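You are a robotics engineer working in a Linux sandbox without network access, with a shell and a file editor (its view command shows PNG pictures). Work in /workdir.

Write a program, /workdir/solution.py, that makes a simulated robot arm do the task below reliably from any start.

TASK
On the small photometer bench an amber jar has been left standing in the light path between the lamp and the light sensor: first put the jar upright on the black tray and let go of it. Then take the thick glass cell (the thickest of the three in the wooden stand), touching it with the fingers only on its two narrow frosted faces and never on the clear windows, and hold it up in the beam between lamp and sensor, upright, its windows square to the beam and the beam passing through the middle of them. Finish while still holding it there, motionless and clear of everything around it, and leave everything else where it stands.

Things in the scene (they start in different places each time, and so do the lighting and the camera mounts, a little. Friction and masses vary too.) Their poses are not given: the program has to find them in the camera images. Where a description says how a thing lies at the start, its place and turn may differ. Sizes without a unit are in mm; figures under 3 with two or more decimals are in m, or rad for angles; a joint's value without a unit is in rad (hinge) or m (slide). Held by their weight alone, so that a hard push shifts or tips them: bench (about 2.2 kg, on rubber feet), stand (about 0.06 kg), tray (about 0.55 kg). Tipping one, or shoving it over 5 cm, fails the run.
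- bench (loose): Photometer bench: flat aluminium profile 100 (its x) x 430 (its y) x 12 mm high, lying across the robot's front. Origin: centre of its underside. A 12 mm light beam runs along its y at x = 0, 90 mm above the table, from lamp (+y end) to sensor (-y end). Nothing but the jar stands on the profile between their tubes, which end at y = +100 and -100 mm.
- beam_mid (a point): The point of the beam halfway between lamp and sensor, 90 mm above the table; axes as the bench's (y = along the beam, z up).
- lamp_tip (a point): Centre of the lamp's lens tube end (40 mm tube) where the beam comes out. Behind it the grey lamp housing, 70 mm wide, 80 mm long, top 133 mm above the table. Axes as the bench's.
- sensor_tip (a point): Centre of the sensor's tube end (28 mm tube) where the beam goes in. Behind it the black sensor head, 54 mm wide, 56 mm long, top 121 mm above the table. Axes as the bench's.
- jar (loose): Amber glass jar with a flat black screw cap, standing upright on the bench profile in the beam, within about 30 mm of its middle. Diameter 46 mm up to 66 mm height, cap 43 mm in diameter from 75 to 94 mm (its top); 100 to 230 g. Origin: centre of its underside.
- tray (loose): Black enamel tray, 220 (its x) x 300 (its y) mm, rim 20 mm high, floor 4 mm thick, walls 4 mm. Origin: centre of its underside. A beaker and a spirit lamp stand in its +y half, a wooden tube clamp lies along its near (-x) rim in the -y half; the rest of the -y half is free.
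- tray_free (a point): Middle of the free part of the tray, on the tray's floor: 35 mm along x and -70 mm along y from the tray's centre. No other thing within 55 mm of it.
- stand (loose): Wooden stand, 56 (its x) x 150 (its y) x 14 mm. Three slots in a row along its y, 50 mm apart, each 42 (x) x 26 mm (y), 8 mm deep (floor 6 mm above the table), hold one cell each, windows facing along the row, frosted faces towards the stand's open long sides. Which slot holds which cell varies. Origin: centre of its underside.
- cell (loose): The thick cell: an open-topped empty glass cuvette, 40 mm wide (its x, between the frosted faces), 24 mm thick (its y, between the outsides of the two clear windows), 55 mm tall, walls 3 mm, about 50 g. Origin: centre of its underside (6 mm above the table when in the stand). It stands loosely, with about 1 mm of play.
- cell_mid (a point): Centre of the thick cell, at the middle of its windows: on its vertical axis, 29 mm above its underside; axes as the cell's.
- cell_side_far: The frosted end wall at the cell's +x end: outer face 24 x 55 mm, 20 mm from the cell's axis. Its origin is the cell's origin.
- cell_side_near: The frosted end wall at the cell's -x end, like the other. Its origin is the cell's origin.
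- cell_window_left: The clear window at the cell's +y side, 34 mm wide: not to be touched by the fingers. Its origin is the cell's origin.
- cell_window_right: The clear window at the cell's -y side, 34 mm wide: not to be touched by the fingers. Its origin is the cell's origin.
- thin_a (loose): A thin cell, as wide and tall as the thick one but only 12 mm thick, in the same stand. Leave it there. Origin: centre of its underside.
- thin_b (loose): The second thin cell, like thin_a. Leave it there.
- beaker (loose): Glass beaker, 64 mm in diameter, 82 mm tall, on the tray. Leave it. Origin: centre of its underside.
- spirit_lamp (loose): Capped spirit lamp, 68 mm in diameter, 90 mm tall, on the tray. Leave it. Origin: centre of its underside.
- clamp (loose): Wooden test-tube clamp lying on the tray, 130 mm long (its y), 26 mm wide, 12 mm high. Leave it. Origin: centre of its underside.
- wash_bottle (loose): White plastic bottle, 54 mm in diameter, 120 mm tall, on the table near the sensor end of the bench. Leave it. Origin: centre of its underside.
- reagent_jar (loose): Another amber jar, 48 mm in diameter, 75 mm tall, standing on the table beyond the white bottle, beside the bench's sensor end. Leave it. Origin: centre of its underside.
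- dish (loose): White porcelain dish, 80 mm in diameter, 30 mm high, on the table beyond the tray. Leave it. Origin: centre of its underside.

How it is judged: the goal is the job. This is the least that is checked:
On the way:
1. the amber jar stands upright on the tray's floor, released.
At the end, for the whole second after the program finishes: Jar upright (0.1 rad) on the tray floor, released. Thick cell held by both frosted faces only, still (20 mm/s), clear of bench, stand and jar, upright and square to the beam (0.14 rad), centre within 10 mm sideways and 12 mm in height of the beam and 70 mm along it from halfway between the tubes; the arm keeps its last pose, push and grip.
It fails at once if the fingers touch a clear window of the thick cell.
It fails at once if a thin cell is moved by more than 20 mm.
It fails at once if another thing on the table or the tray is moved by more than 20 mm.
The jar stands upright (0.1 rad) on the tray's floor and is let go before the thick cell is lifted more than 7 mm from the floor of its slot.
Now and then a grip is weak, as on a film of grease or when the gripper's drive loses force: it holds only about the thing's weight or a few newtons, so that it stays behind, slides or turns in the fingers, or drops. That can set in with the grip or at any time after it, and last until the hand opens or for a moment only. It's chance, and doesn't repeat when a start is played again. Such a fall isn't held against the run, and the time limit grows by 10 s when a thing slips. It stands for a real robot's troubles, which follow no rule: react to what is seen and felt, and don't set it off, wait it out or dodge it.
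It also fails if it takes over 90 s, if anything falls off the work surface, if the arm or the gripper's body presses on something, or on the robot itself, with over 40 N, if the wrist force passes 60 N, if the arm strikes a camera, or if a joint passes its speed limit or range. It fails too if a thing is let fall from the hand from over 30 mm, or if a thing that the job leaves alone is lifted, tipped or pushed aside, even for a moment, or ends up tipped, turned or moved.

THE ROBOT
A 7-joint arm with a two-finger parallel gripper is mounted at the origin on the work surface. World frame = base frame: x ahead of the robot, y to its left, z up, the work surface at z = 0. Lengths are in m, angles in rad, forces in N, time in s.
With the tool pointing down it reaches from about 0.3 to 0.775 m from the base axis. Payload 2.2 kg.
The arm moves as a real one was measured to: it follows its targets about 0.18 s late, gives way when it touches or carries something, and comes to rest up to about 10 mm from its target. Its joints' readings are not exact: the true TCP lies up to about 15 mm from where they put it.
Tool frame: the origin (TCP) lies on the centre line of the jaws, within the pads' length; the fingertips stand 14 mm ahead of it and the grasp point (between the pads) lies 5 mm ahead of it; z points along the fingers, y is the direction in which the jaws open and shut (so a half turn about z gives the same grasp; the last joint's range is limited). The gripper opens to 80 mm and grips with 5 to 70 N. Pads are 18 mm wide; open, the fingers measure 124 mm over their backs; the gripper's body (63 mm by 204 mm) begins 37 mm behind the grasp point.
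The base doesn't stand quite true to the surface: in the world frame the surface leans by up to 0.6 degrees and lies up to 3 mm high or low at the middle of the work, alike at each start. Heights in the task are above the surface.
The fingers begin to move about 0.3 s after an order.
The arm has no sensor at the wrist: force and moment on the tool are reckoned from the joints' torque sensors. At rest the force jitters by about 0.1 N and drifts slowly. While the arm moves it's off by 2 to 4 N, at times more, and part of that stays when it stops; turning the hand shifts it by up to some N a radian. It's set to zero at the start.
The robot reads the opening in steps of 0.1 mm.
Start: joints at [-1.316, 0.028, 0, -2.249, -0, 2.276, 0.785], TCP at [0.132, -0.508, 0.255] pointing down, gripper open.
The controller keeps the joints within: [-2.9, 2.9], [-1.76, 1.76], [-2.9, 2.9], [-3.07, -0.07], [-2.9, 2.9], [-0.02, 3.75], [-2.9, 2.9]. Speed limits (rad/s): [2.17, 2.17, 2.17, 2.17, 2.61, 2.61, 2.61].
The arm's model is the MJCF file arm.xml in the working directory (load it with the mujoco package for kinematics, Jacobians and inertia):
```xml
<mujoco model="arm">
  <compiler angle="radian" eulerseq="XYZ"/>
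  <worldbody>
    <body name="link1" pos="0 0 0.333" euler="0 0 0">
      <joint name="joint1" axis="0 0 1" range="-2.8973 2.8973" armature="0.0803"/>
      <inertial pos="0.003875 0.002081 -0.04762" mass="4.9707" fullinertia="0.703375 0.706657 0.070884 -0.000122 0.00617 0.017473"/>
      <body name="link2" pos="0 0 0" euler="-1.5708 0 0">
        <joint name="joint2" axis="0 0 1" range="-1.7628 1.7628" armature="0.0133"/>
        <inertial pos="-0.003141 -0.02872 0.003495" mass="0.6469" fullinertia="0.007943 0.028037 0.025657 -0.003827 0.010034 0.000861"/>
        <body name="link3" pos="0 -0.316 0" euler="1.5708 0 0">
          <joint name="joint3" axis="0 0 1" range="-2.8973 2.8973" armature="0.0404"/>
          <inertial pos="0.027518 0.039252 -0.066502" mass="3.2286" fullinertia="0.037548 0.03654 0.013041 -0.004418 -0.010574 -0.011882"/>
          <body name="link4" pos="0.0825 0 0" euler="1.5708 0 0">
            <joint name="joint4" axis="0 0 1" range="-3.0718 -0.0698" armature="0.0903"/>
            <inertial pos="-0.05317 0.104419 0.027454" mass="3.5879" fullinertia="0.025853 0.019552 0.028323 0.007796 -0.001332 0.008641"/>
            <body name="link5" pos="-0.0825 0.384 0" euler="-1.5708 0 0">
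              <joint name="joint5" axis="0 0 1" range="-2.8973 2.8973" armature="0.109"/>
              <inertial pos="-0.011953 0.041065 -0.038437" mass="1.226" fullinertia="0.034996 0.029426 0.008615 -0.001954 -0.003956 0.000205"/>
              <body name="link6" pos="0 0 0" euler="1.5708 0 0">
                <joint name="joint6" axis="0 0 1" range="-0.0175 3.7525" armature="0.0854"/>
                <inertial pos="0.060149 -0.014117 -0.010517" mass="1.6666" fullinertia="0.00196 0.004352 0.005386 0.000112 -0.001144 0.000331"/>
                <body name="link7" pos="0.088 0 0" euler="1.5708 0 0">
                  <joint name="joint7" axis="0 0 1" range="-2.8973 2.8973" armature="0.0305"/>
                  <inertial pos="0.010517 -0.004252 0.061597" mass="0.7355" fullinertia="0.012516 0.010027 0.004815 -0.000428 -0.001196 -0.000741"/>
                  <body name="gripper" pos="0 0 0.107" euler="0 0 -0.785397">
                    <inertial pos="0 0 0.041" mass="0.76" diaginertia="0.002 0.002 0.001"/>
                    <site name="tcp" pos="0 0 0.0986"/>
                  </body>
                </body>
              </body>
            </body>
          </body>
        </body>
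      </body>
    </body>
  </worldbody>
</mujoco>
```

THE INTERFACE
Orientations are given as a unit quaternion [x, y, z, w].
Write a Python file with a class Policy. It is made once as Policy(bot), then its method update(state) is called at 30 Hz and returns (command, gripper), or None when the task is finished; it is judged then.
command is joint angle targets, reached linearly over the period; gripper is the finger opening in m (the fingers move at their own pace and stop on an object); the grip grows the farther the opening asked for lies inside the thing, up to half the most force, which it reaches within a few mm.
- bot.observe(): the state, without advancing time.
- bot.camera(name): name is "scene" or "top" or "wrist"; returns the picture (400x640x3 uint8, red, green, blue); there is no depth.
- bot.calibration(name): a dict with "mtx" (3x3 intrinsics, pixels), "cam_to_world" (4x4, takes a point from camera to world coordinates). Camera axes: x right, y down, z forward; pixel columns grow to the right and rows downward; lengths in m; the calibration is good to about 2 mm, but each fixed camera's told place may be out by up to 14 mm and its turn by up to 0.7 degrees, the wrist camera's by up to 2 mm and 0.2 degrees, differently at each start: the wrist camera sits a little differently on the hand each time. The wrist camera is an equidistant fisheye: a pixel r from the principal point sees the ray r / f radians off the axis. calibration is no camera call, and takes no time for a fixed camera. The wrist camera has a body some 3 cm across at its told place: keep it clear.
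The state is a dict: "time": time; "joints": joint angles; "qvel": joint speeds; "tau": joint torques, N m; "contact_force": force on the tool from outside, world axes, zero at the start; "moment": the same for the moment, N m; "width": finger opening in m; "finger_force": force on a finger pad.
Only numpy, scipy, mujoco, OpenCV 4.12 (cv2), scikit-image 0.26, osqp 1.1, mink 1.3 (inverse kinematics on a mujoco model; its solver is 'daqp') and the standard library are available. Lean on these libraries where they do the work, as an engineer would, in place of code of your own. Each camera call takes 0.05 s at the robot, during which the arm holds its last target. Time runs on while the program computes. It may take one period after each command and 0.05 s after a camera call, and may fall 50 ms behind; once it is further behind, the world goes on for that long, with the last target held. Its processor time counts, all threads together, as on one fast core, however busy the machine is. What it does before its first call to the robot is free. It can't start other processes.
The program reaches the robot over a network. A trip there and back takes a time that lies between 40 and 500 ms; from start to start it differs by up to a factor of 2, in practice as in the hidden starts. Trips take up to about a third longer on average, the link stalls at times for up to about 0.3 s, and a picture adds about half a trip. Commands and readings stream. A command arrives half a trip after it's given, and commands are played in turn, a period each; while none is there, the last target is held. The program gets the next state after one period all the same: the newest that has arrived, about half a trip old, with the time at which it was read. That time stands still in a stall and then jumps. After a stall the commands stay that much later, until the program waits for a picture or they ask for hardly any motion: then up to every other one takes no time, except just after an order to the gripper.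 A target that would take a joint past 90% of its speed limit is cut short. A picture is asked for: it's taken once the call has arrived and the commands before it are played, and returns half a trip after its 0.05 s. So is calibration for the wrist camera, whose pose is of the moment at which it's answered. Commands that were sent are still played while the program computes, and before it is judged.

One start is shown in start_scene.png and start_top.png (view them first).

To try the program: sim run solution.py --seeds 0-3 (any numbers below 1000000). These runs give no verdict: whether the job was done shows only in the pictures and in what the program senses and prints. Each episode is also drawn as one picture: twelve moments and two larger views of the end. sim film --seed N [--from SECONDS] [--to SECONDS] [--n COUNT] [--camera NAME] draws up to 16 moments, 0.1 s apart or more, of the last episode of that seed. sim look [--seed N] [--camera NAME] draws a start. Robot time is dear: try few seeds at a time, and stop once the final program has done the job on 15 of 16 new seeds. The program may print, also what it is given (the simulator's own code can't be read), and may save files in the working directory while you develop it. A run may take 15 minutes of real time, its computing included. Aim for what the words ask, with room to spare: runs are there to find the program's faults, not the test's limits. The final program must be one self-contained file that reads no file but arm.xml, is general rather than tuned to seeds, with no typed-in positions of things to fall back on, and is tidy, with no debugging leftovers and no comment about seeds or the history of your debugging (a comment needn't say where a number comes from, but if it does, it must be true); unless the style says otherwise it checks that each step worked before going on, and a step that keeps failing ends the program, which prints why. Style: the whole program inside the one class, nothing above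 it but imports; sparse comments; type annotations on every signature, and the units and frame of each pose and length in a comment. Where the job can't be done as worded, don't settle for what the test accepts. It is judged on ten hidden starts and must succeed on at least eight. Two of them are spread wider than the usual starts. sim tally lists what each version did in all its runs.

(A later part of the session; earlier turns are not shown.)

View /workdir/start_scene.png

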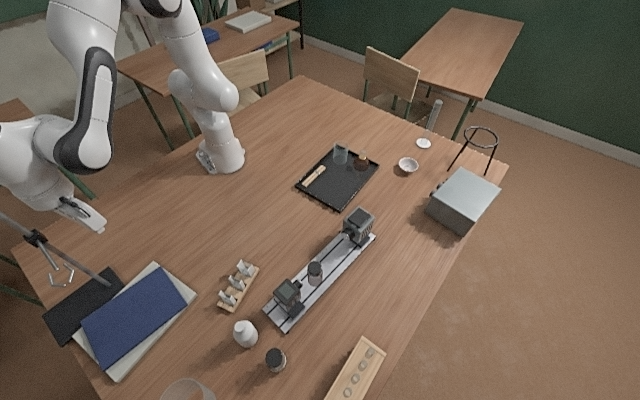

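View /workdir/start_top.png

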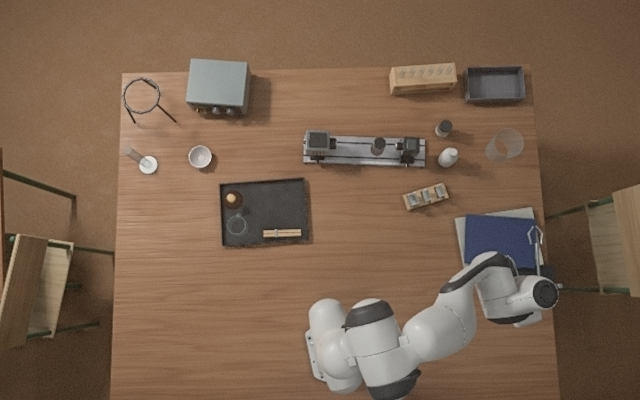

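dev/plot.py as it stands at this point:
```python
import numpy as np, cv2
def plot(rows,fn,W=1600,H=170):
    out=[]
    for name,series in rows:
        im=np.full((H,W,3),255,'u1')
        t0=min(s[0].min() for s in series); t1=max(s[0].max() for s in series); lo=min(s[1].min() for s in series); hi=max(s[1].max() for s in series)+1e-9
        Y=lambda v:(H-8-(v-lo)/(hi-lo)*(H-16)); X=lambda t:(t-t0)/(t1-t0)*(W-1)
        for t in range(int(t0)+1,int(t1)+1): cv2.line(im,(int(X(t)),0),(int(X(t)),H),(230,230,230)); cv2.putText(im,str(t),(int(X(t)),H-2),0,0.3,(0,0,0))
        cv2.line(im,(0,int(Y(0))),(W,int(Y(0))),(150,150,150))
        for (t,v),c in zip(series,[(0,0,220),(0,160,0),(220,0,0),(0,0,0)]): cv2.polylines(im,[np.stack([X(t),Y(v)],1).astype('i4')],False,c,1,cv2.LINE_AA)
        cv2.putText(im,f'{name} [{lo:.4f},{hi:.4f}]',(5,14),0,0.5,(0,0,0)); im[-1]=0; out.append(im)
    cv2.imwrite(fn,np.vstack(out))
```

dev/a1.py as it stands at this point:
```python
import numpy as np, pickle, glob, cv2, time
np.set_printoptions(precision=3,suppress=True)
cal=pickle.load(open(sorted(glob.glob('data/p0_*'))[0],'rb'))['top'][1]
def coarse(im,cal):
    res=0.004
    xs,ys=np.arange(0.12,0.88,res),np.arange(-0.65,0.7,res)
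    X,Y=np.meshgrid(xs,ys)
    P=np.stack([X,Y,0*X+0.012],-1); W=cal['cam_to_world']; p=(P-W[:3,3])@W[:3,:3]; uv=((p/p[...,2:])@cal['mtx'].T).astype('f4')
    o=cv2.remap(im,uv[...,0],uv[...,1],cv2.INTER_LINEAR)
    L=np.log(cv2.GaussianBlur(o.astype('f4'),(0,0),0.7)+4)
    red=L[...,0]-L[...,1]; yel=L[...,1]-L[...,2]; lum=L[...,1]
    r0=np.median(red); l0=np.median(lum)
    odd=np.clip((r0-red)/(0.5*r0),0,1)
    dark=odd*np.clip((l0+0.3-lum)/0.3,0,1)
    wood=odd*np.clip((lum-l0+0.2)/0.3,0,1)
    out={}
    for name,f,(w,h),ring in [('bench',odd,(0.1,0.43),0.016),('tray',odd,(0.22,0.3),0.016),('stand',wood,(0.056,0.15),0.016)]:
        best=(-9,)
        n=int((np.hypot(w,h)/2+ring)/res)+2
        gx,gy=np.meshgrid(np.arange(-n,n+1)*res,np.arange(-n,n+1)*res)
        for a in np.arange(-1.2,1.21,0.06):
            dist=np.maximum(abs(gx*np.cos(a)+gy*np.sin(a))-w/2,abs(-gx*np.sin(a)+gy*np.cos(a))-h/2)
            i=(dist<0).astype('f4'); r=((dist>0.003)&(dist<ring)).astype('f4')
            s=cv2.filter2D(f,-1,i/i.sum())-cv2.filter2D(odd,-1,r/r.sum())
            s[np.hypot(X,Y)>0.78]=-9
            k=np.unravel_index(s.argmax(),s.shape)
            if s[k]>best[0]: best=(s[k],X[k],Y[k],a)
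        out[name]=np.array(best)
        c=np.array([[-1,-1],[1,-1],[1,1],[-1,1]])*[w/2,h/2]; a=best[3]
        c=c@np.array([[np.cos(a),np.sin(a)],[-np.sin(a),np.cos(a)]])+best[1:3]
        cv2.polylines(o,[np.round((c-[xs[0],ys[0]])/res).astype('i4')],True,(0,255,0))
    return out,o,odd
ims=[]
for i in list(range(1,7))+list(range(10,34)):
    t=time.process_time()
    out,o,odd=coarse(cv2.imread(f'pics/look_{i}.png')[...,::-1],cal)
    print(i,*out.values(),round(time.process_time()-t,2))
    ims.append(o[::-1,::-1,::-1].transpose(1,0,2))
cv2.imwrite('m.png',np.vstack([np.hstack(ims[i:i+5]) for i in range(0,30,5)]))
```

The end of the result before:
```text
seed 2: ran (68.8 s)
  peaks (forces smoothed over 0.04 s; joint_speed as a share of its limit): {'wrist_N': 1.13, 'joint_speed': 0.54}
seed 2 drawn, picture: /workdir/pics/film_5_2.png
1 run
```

```bash
cd /workdir; cat > dev/a3.py <<'E'
import numpy as np, pickle, mujoco
from plot import plot
from scipy.optimize import least_squares
from scipy.ndimage import gaussian_filter1d as gf
np.set_printoptions(precision=3,suppress=True,linewidth=150)
m=mujoco.MjModel.from_xml_path('arm.xml'); d=mujoco.MjData(m)
L=pickle.load(open('data/p2.pk','rb'))['log']
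t=np.array([l[0]['time'] for l in L]); q=np.array([l[0]['joints'] for l in L]); c=np.array([l[1] for l in L]); v=np.array([l[0]['qvel'] for l in L]); tau=np.array([l[0]['tau'] for l in L])
k=np.arange(len(t))/30
lag=k-t; print(np.percentile(lag,[0,5,50,95,100]), lag[::100])
tt,ii=np.unique(t,return_index=True)
I=lambda x,tq,ts:np.stack([np.interp(tq,ts,x[:,j]) for j in range(7)],1)
Q,V,TAU=I(q[ii],k,tt),I(v[ii],k,tt),I(tau[ii],k,tt)
Acc=gf(V,1.5,axis=0,order=1)*30
Js=[];Ma=[];G=[]
for a,b,cc in zip(Q,V,Acc):
    d.qpos[:]=a; d.qvel[:]=0; mujoco.mj_forward(m,d); J=np.zeros((6,7)); mujoco.mj_jacSite(m,d,J[:3],J[3:],0); Js.append(J); r=np.zeros(7); mujoco.mj_mulM(m,d,r,cc); Ma.append(r); G.append(d.qfrc_bias.copy())
Js=np.array(Js);Ma=np.array(Ma);G=np.array(G)
sel=((k>5.5)&(k<33))|((k>38.5)&(k<66))
mv=(abs(V)>0.008)&sel[:,None]
def parts(x):
    kq,kx,kr,dq,dx,dr,fp,fn,dl,ld,off=x[:7],x[7],x[8],x[9:16],x[16],x[17],x[18:25],x[25:32],x[32],x[33:40],x[40]
    e=I(c,k-dl,k)-Q
    Jo=Js.copy(); z=np.array([0,0,1.]); Jo[:,:3]+=np.cross(Js[:,3:].transpose(0,2,1),z*off).transpose(0,2,1)
    w=np.einsum('nij,nj->ni',Jo,e)*np.array([kx]*3+[kr]*3)-np.einsum('nij,nj->ni',Jo,V)*np.array([dx]*3+[dr]*3)
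    T=kq*e-dq*V+np.einsum('nij,ni->nj',Jo,w)-Ma
    return T,np.where(V>0,fp,-fn)+np.sign(V)*ld*abs(G)
x0=np.r_[40,30,50,25,35,25,10,400,15,4,6,5,5,3,2,1,37,2,[.5]*14,0.1,[0]*7,0.]
def res(x):
    T,f=parts(x); return np.r_[(T-f)[mv],(x[:7]-x0[:7])*PR,x[33:40]*np.array([100,1,100,1,100,100,100])]
for PR in (10,):
    r=least_squares(res,x0,loss='soft_l1',f_scale=0.1,x_scale='jac'); x=r.x
    print(r.cost,x[:7],x[7:9],x[9:16],x[16:18],'\n',x[18:25],x[25:32],x[32],x[33:40],x[40])
T,f=parts(x); print([ (T-f)[mv[:,j],j].std().round(3) for j in range(7)])
plot([(f'e{j}',[(k[sel],T[sel,j]),(k[sel],(f*mv)[sel,j])]) for j in range(7)],'m.png')
E
python dev/a3.py
```

View /workdir/m.png

```text
[0.    0.092 0.108 0.15  0.333] [0.    0.133 0.108 0.1   0.092 0.133 0.142 0.142 0.125 0.117 0.108 0.092 0.1   0.092 0.108 0.092 0.117 0.158 0.117 0.158 0.108]
59.28655375697089 [39.997 29.995 49.995 24.995 34.998 24.994  9.998] [158.816   2.543] [6.117 8.433 8.763 7.879 5.274 4.974 2.294] [18.291 -0.686] 
 [ 0.622  0.242  0.598 -1.762  0.925  0.332  0.273] [ 0.814  0.455  0.61  -1.698  0.848  0.362  0.439] 0.32530279745962115 [0.    0.009 0.001 0.115 0.    0.    0.   ] 0.0702717107340936
[np.float64(0.212), np.float64(0.169), np.float64(0.279), np.float64(0.138), np.float64(0.115), np.float64(0.116), np.float64(0.094)]
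```

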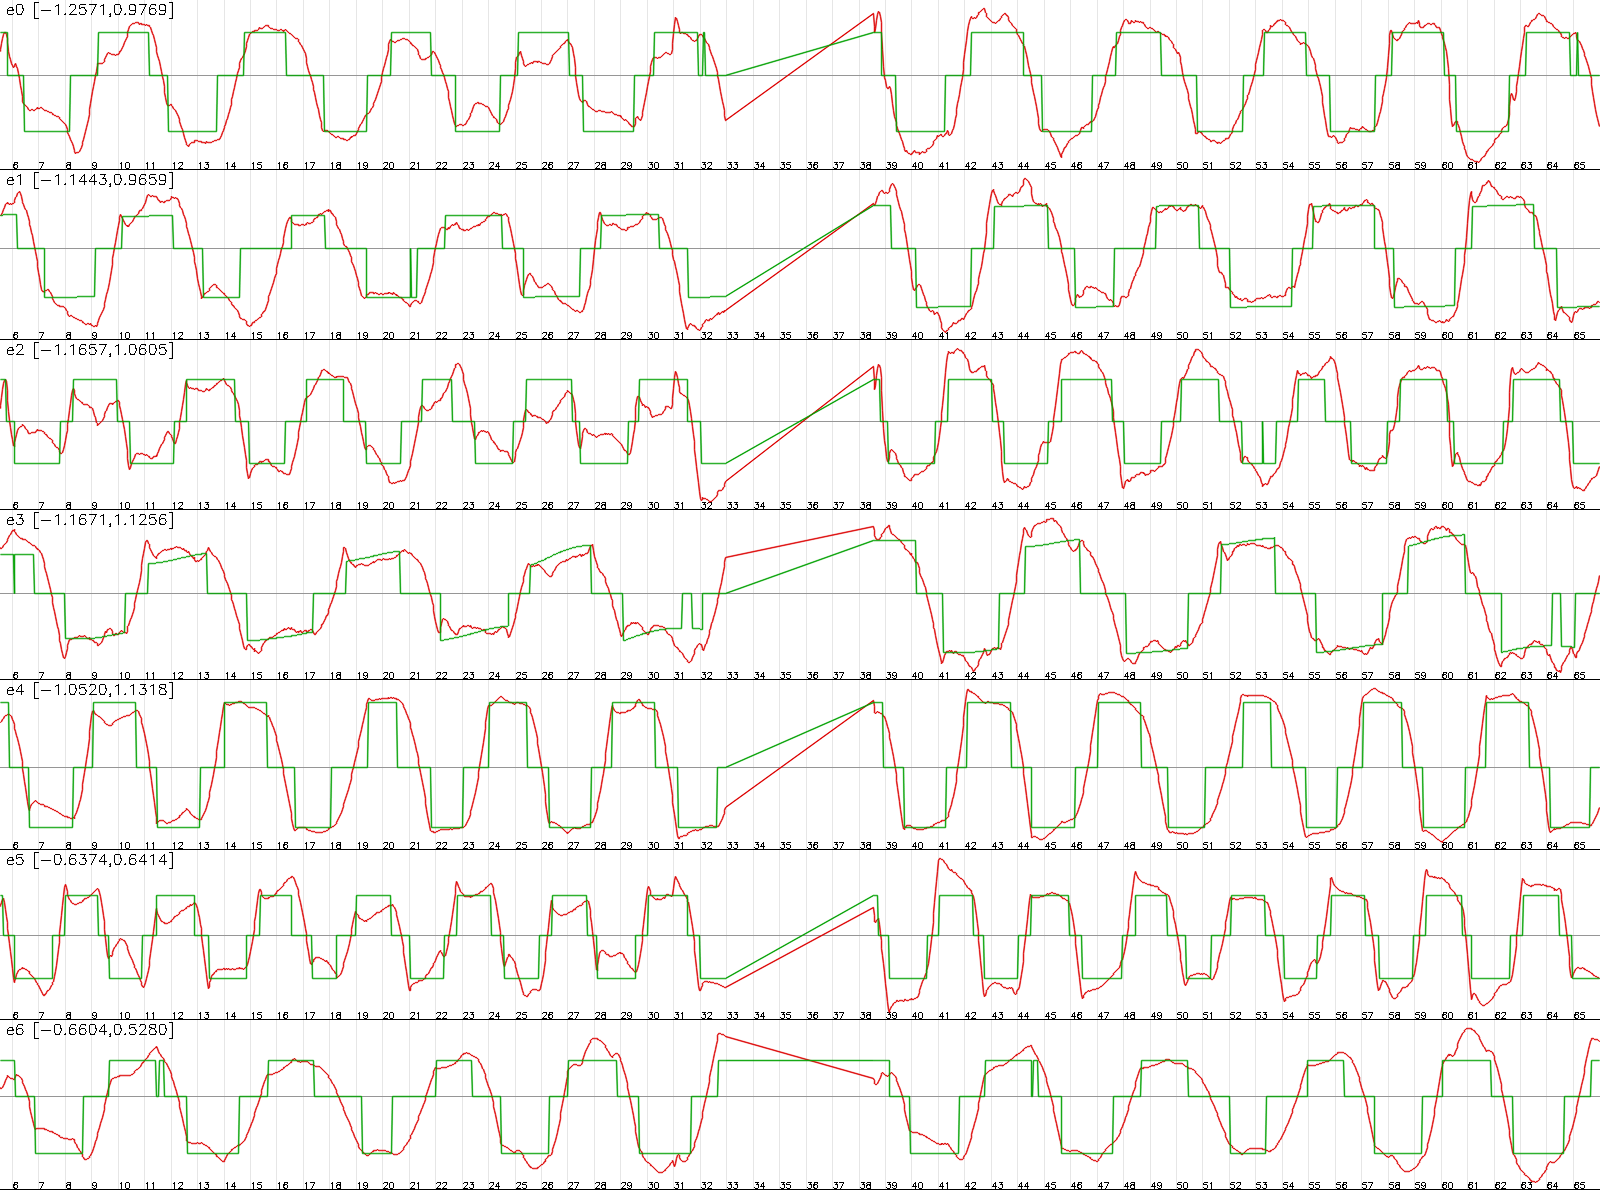

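```bash
cd /workdir; python - <<'E'
s=open('dev/a3.py').read()
s=s.replace("e=I(c,k-dl,k)-Q","e=I(c,k-np.interp(k,kn,x[41:]),k)-Q")
s=s.replace("x0=np.r_[","kn=np.arange(4,68,0.7)\nx0=np.r_[").replace("[0]*7,0.]","[0]*7,0.,[0.15]*len(kn)]")
s=s.replace("return T,np.where","global KD; KD=kq+np.einsum('nij,i->nj',Jo**2,np.array([kx]*3+[kr]*3))\n    return T,np.where")
s=s.replace("(T-f)[mv],","((T-f)/KD*100)[mv],np.diff(x[41:])*10,(x[15]-1)*DD,").replace("for PR in (10,):","for PR,DD in ((10,0),(10,100),(0.03,100)):").replace("x[40])\nT","x[40],x[41::4])\nT").replace("np.array([100,1,100,1,100,100,100])","1000")
open('dev/a3.py','w').write(s)
E
time python dev/a3.py
```

View /workdir/m.png

```text
[0.    0.092 0.108 0.15  0.333] [0.    0.133 0.108 0.1   0.092 0.133 0.142 0.142 0.125 0.117 0.108 0.092 0.1   0.092 0.108 0.092 0.117 0.158 0.117 0.158 0.108]
7.370459048590394 [40. 30. 50. 25. 35. 25. 10.] [376.922  14.33 ] [6.372 6.115 7.2   5.79  3.809 2.738 1.569] [37.755  2.005] 
 [0.661 0.992 0.664 1.228 1.036 0.452 0.384] [0.958 1.335 0.749 1.24  1.001 0.49  0.663] -35.09564501340091 [ 0. -0. -0.  0. -0. -0.  0.] 0.09195295852999925 [0.292 0.314 0.307 0.314 0.307 0.312 0.315 0.317 0.317 0.316 0.399 0.392 0.387 0.377 0.38  0.382 0.371 0.364 0.374 0.376 0.381 0.383 0.378]
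8.687681177490292 [40.    30.    50.    25.    35.    25.     9.998] [378.784  14.352] [6.241 6.037 6.936 5.655 3.51  2.49  1.   ] [35.556  2.007] 
 [0.666 0.994 0.666 1.234 1.038 0.454 0.405] [0.96  1.336 0.749 1.248 1.003 0.492 0.686] -17.32351625230826 [ 0. -0. -0.  0. -0. -0.  0.] 0.0915316112062561 [0.309 0.32  0.312 0.32  0.312 0.317 0.319 0.322 0.321 0.321 0.405 0.401 0.397 0.385 0.387 0.39  0.375 0.368 0.379 0.38  0.387 0.388 0.383]
8.310692135360918 [33.46  29.729 48.411 23.939 29.848 23.717  8.003] [349.004  12.138] [6.034 6.056 6.629 5.429 3.137 2.546 1.   ] [34.487  1.748] 
 [0.571 0.94  0.641 1.16  0.887 0.42  0.327] [0.841 1.261 0.725 1.18  0.858 0.456 0.557] 71.5284079138838 [ 0. -0. -0.  0. -0. -0.  0.] 0.08929082429868819 [0.303 0.316 0.309 0.316 0.307 0.308 0.308 0.315 0.315 0.314 0.402 0.393 0.393 0.381 0.381 0.385 0.371 0.36  0.375 0.375 0.382 0.382 0.379]
[np.float64(0.067), np.float64(0.071), np.float64(0.079), np.float64(0.041), np.float64(0.016), np.float64(0.029), np.float64(0.014)]

real	0m33.033s
user	1m46.197s
sys	0m0.208s
```

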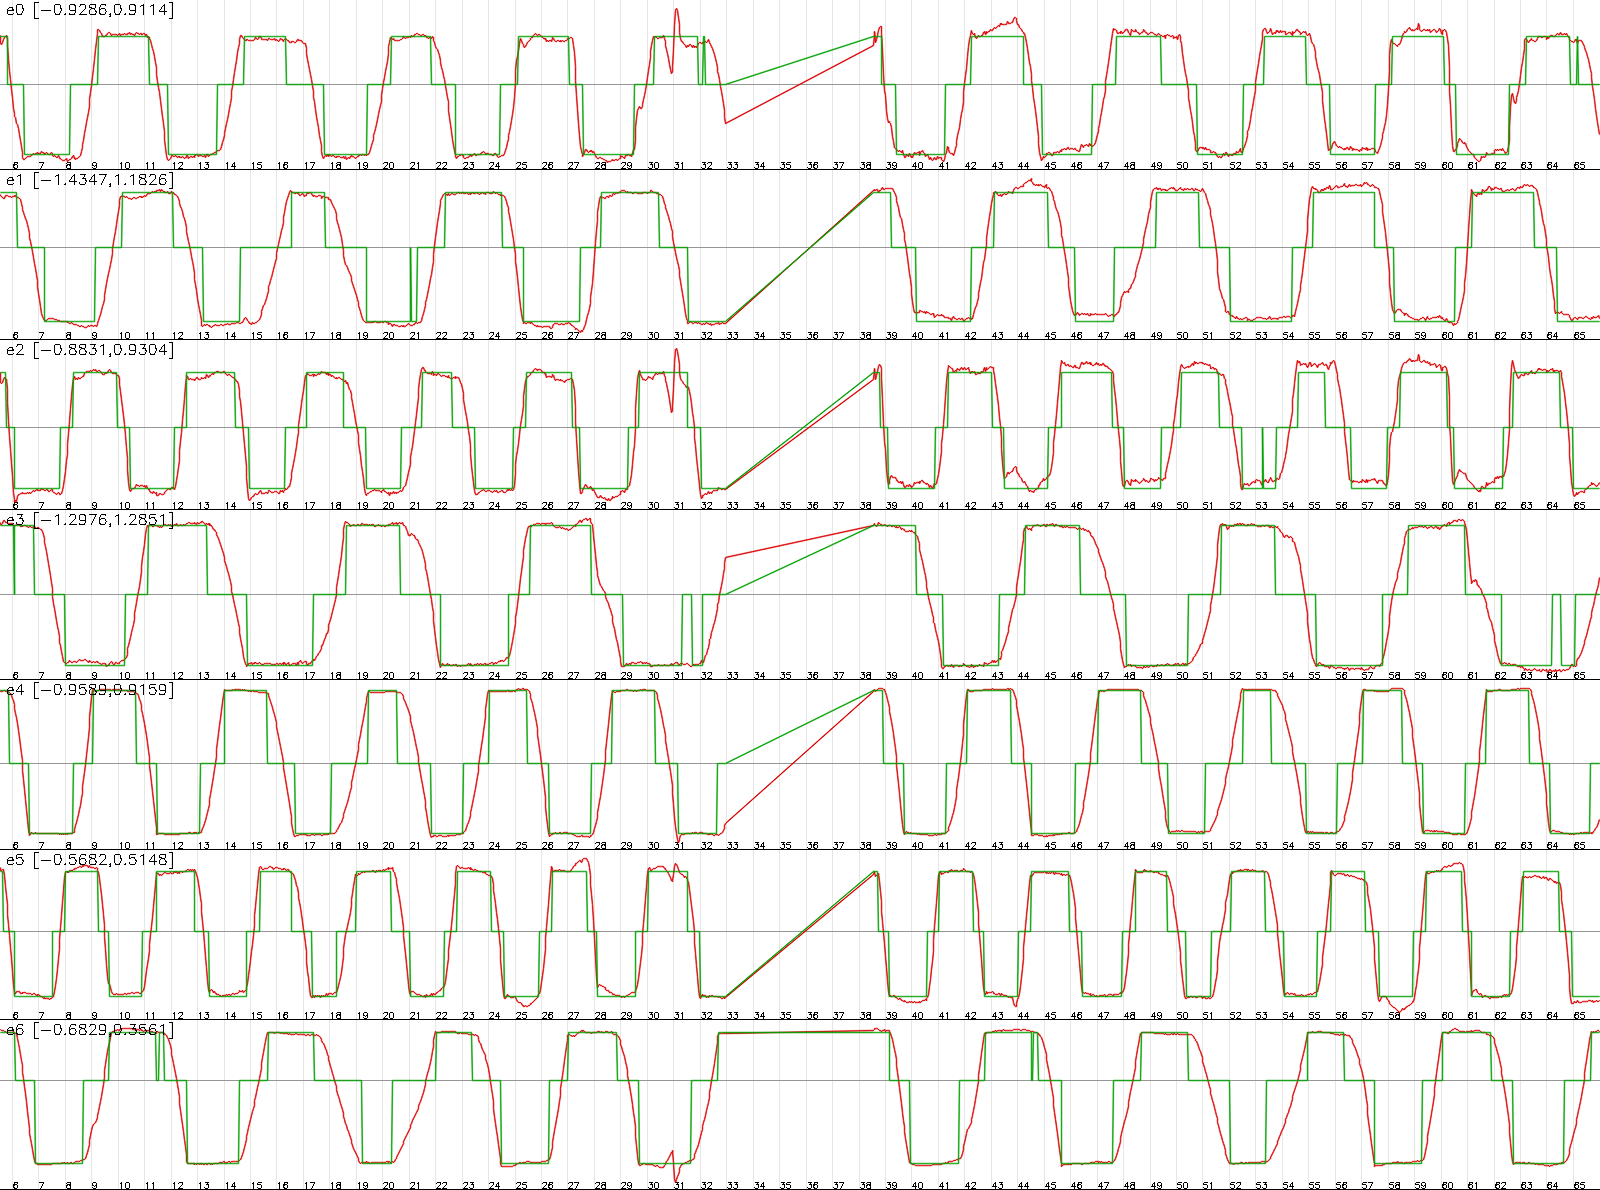

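```bash
cd /workdir; cat > dev/a4.py <<'E'
exec(open('dev/a3.py').read().split('def res')[0])
x0[7],x0[40]=400,0.0986; x0[41:]=0.3
free=np.r_[9:16,18:32,41:len(x0)]
def res(y):
    x=x0.copy(); x[free]=y; T,f=parts(x); return np.r_[((T-f)/KD*100)[mv],np.diff(x[41:])*10]
r=least_squares(res,x0[free],loss='soft_l1',f_scale=0.1,x_scale='jac'); print(r.cost,r.x[:7],r.x[7:14],r.x[14:21],r.x[21::8])
def K(q):
    d.qpos[:]=q; mujoco.mj_forward(m,d); J=np.zeros((6,7)); mujoco.mj_jacBody(m,d,J[:3],J[3:],m.body('gripper').id)
    return J.T@np.diag([400]*3+[15]*3)@J+np.diag([40,30,50,25,35,25,10])
for f in ('0.400','0.416'):
  D=pickle.load(open(f'data/p1_{f}.pk','rb')); L=D['log']
  t=np.array([l[0]['time'] for l in L]); q=np.array([l[0]['joints'] for l in L]); c=np.array([l[1] for l in L])
  for tag,im,cal,st in D['pics']:
    i=np.searchsorted(t,st['time'])-1; print(tag,K(q[i])@(c[i]-q[i]))
E
python dev/a4.py
python -c "
import cv2,numpy as np,pickle
o=[]
for k,f in enumerate(['0.400','0.416']):
    D=pickle.load(open(f'data/p1_{f}.pk','rb')); ims=[p[1][...,::-1] for p in D['pics']]
    o.append(np.hstack([cv2.resize(ims[i][y:y+220,x:x+170],None,fx=3.6,fy=3.6,interpolation=cv2.INTER_CUBIC) for i,x,y in ((0,250,100),(2,260,150),(3,215,180))]))
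cv2.imwrite('m.png',np.vstack(o))"
```

View /workdir/m.png

```text
[0.    0.092 0.108 0.15  0.333] [0.    0.133 0.108 0.1   0.092 0.133 0.142 0.142 0.125 0.117 0.108 0.092 0.1   0.092 0.108 0.092 0.117 0.158 0.117 0.158 0.108]
8.001138258381264 [6.361 5.951 6.865 5.558 3.549 2.505 1.491] [0.665 1.034 0.684 1.27  1.041 0.455 0.391] [0.972 1.395 0.775 1.285 1.007 0.492 0.677] [0.311 0.313 0.314 0.318 0.326 0.406 0.396 0.388 0.379 0.38  0.39  0.384]
stand [ 0.536  0.891 -0.23   1.101 -0.325  0.444 -0.679]
stand [ 0.516  0.409 -0.257  1.02  -0.348  0.443 -0.677]
stand [ 0.498  0.648 -0.288  1.337 -0.36   0.402 -0.677]
closed [ 0.498  0.647 -0.289  1.338 -0.36   0.403 -0.677]
half [ 0.5    0.631 -0.287  1.344 -0.36   0.401 -0.677]
bench [ 0.441  0.949 -0.48   1.177  0.143 -0.48   0.389]
bench [ 0.459 -0.287 -0.463 -0.456  0.136  0.412  0.378]
bench [ 0.45   0.283 -0.473 -0.525  0.139  0.412  0.375]
tray [ 1.064  0.883 -0.218  1.173  0.123 -0.478  0.349]
stand [ 0.445  1.025 -0.303  1.274 -0.325  0.411 -0.679]
stand [ 0.428  0.451 -0.333  1.281 -0.344  0.432 -0.677]
stand [ 0.413  0.772 -0.367  1.326 -0.356  0.369 -0.677]
closed [ 0.413  0.773 -0.367  1.325 -0.356  0.368 -0.677]
half [ 0.413  0.757 -0.367  1.331 -0.356  0.367 -0.677]
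bench [ 0.713  0.902 -0.528  1.146  0.081 -0.486  0.266]
bench [ 0.743 -0.168 -0.505 -0.608  0.064  0.404  0.259]
bench [ 0.739  0.098 -0.512 -0.488  0.057  0.404  0.253]
tray [ 0.991 -1.171 -0.202 -1.171  0.154  0.422  0.383]
```

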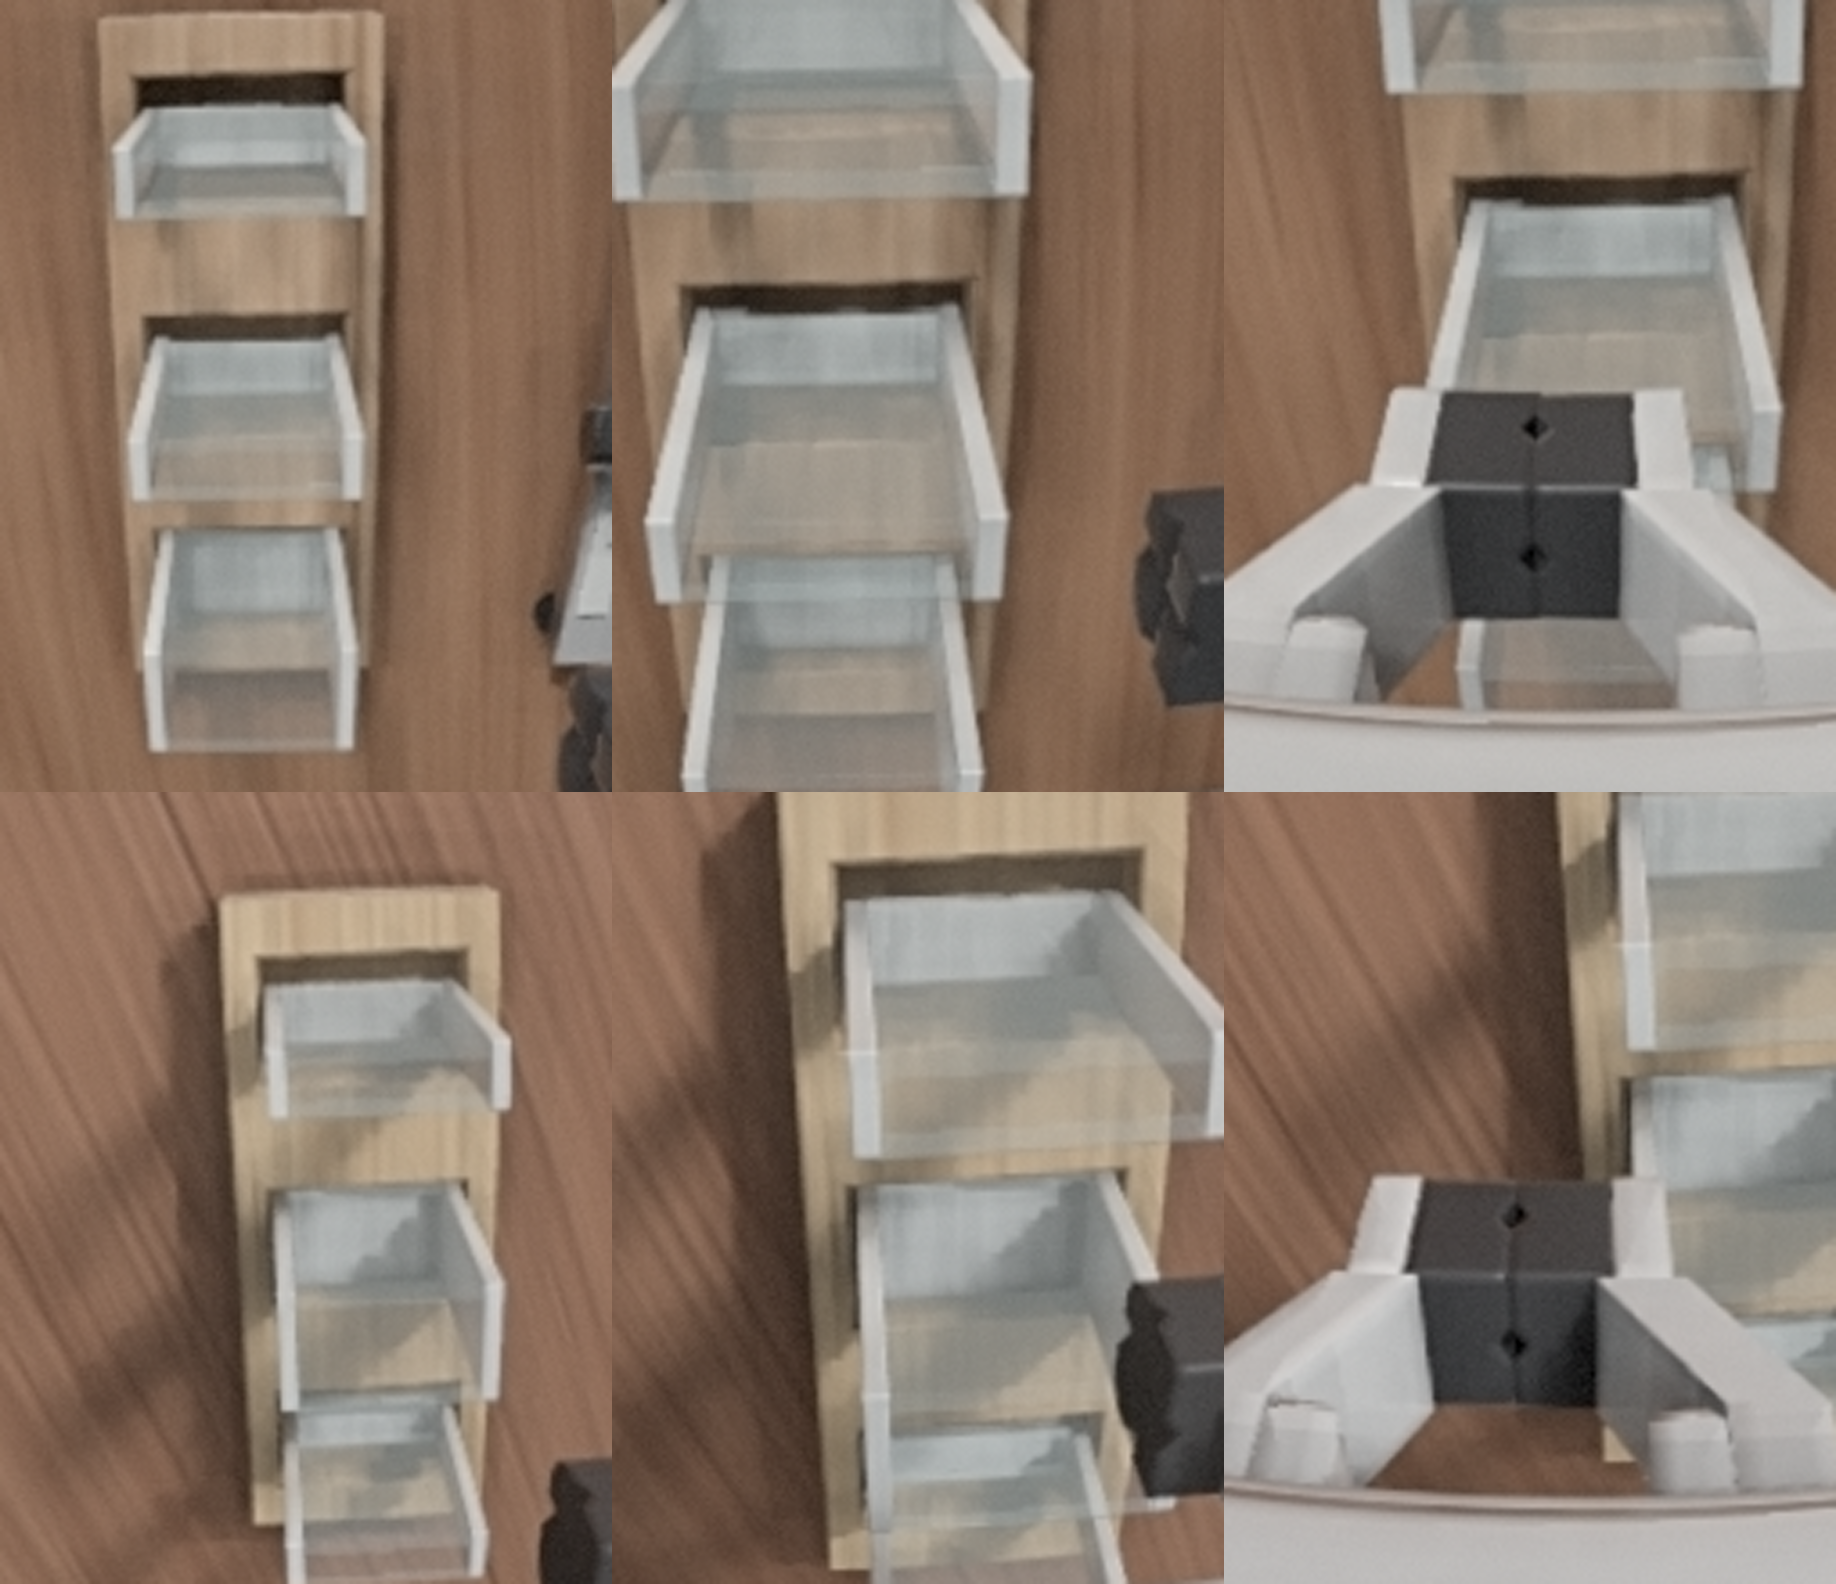

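```bash
cd /workdir; time (for s in $(seq 30 129); do sim look --seed $s --camera top >/dev/null; done); cat > dev/a5.py <<'E'
exec(open('dev/a1.py').read().split('ims=[]')[0])
from multiprocessing import Pool
cv2.setNumThreads(1)
def rect(p,c,w,h):
    a=p[2]; R=np.array([[np.cos(a),np.sin(a)],[-np.sin(a),np.cos(a)]])
    u=np.linspace(-.5,.5,40); e=np.r_[np.c_[u,0*u+.5],np.c_[u,0*u-.5],np.c_[0*u+.5,u],np.c_[0*u-.5,u]]
    return (e*[w,h]+c)@R+p[:2]
def one(sf):
    s,i=sf
    out,o,odd=coarse(cv2.imread(f'pics/look_{i}.png')[...,::-1],cal)
    head=rect(out['bench'][1:],[0,-0.155],0.054,0.056)
    cl=[np.linalg.norm(rect(out['stand'][1:],[0,y],0.204,0.063)[:,None]-head,axis=2).min() for y in (-.05,0,.05)]
    for y in (-.05,0,.05): cv2.polylines(o,[cv2.convexHull(np.round((rect(out['stand'][1:],[0,y],0.204,0.063)-[0.12,-0.65])/.004).astype('i4'))],True,(0,0,255))
    return s,out,cl,o[::-1,::-1,::-1].transpose(1,0,2)
import glob,re
n=sorted(int(re.findall(r'\d+',f)[0]) for f in glob.glob('pics/look_*'))
n=[i for i in n if i not in (7,8,9)]
R=Pool(4).map(one,list(enumerate(n)))
for k in ('bench','tray','stand'):
    A=np.array([r[1][k] for r in R]); print(k,A.min(0),A.max(0))
R.sort(key=lambda r:min(r[2]))
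for r in R[:15]: print(r[0],np.array(r[2]))
ims=[cv2.putText(cv2.resize(r[3][:170,130:300].copy(),None,fx=2,fy=2),str(r[0]),(5,330),0,0.7,(255,255,255)) for r in R[:15]]
cv2.imwrite('m.png',np.vstack([np.hstack(ims[i:i+5]) for i in range(0,15,5)]))
pickle.dump([(r[0],r[1]) for r in R],open('data/layouts.pk','wb'))
E
python dev/a5.py
```

View /workdir/m.png

```text
bench [ 0.608  0.504 -0.166 -0.24 ] [0.864 0.708 0.198 0.18 ]
tray [ 0.493  0.28   0.218 -0.12 ] [0.797 0.508 0.498 0.12 ]
stand [ 0.669  0.32  -0.394 -0.72 ] [ 0.919  0.552 -0.034  0.48 ]
31 [0.    0.002 0.013]
17 [0.001 0.    0.005]
79 [0.    0.026 0.076]
78 [0.027 0.001 0.   ]
94 [0.001 0.001 0.017]
127 [0.081 0.031 0.001]
109 [0.001 0.001 0.001]
110 [0.078 0.032 0.001]
10 [0.001 0.002 0.039]
53 [0.054 0.004 0.001]
35 [0.065 0.015 0.001]
0 [0.001 0.002 0.011]
13 [0.067 0.018 0.003]
52 [0.006 0.006 0.015]
116 [0.093 0.043 0.006]

real	3m37.884s
user	0m2.876s
sys	0m0.718s
```

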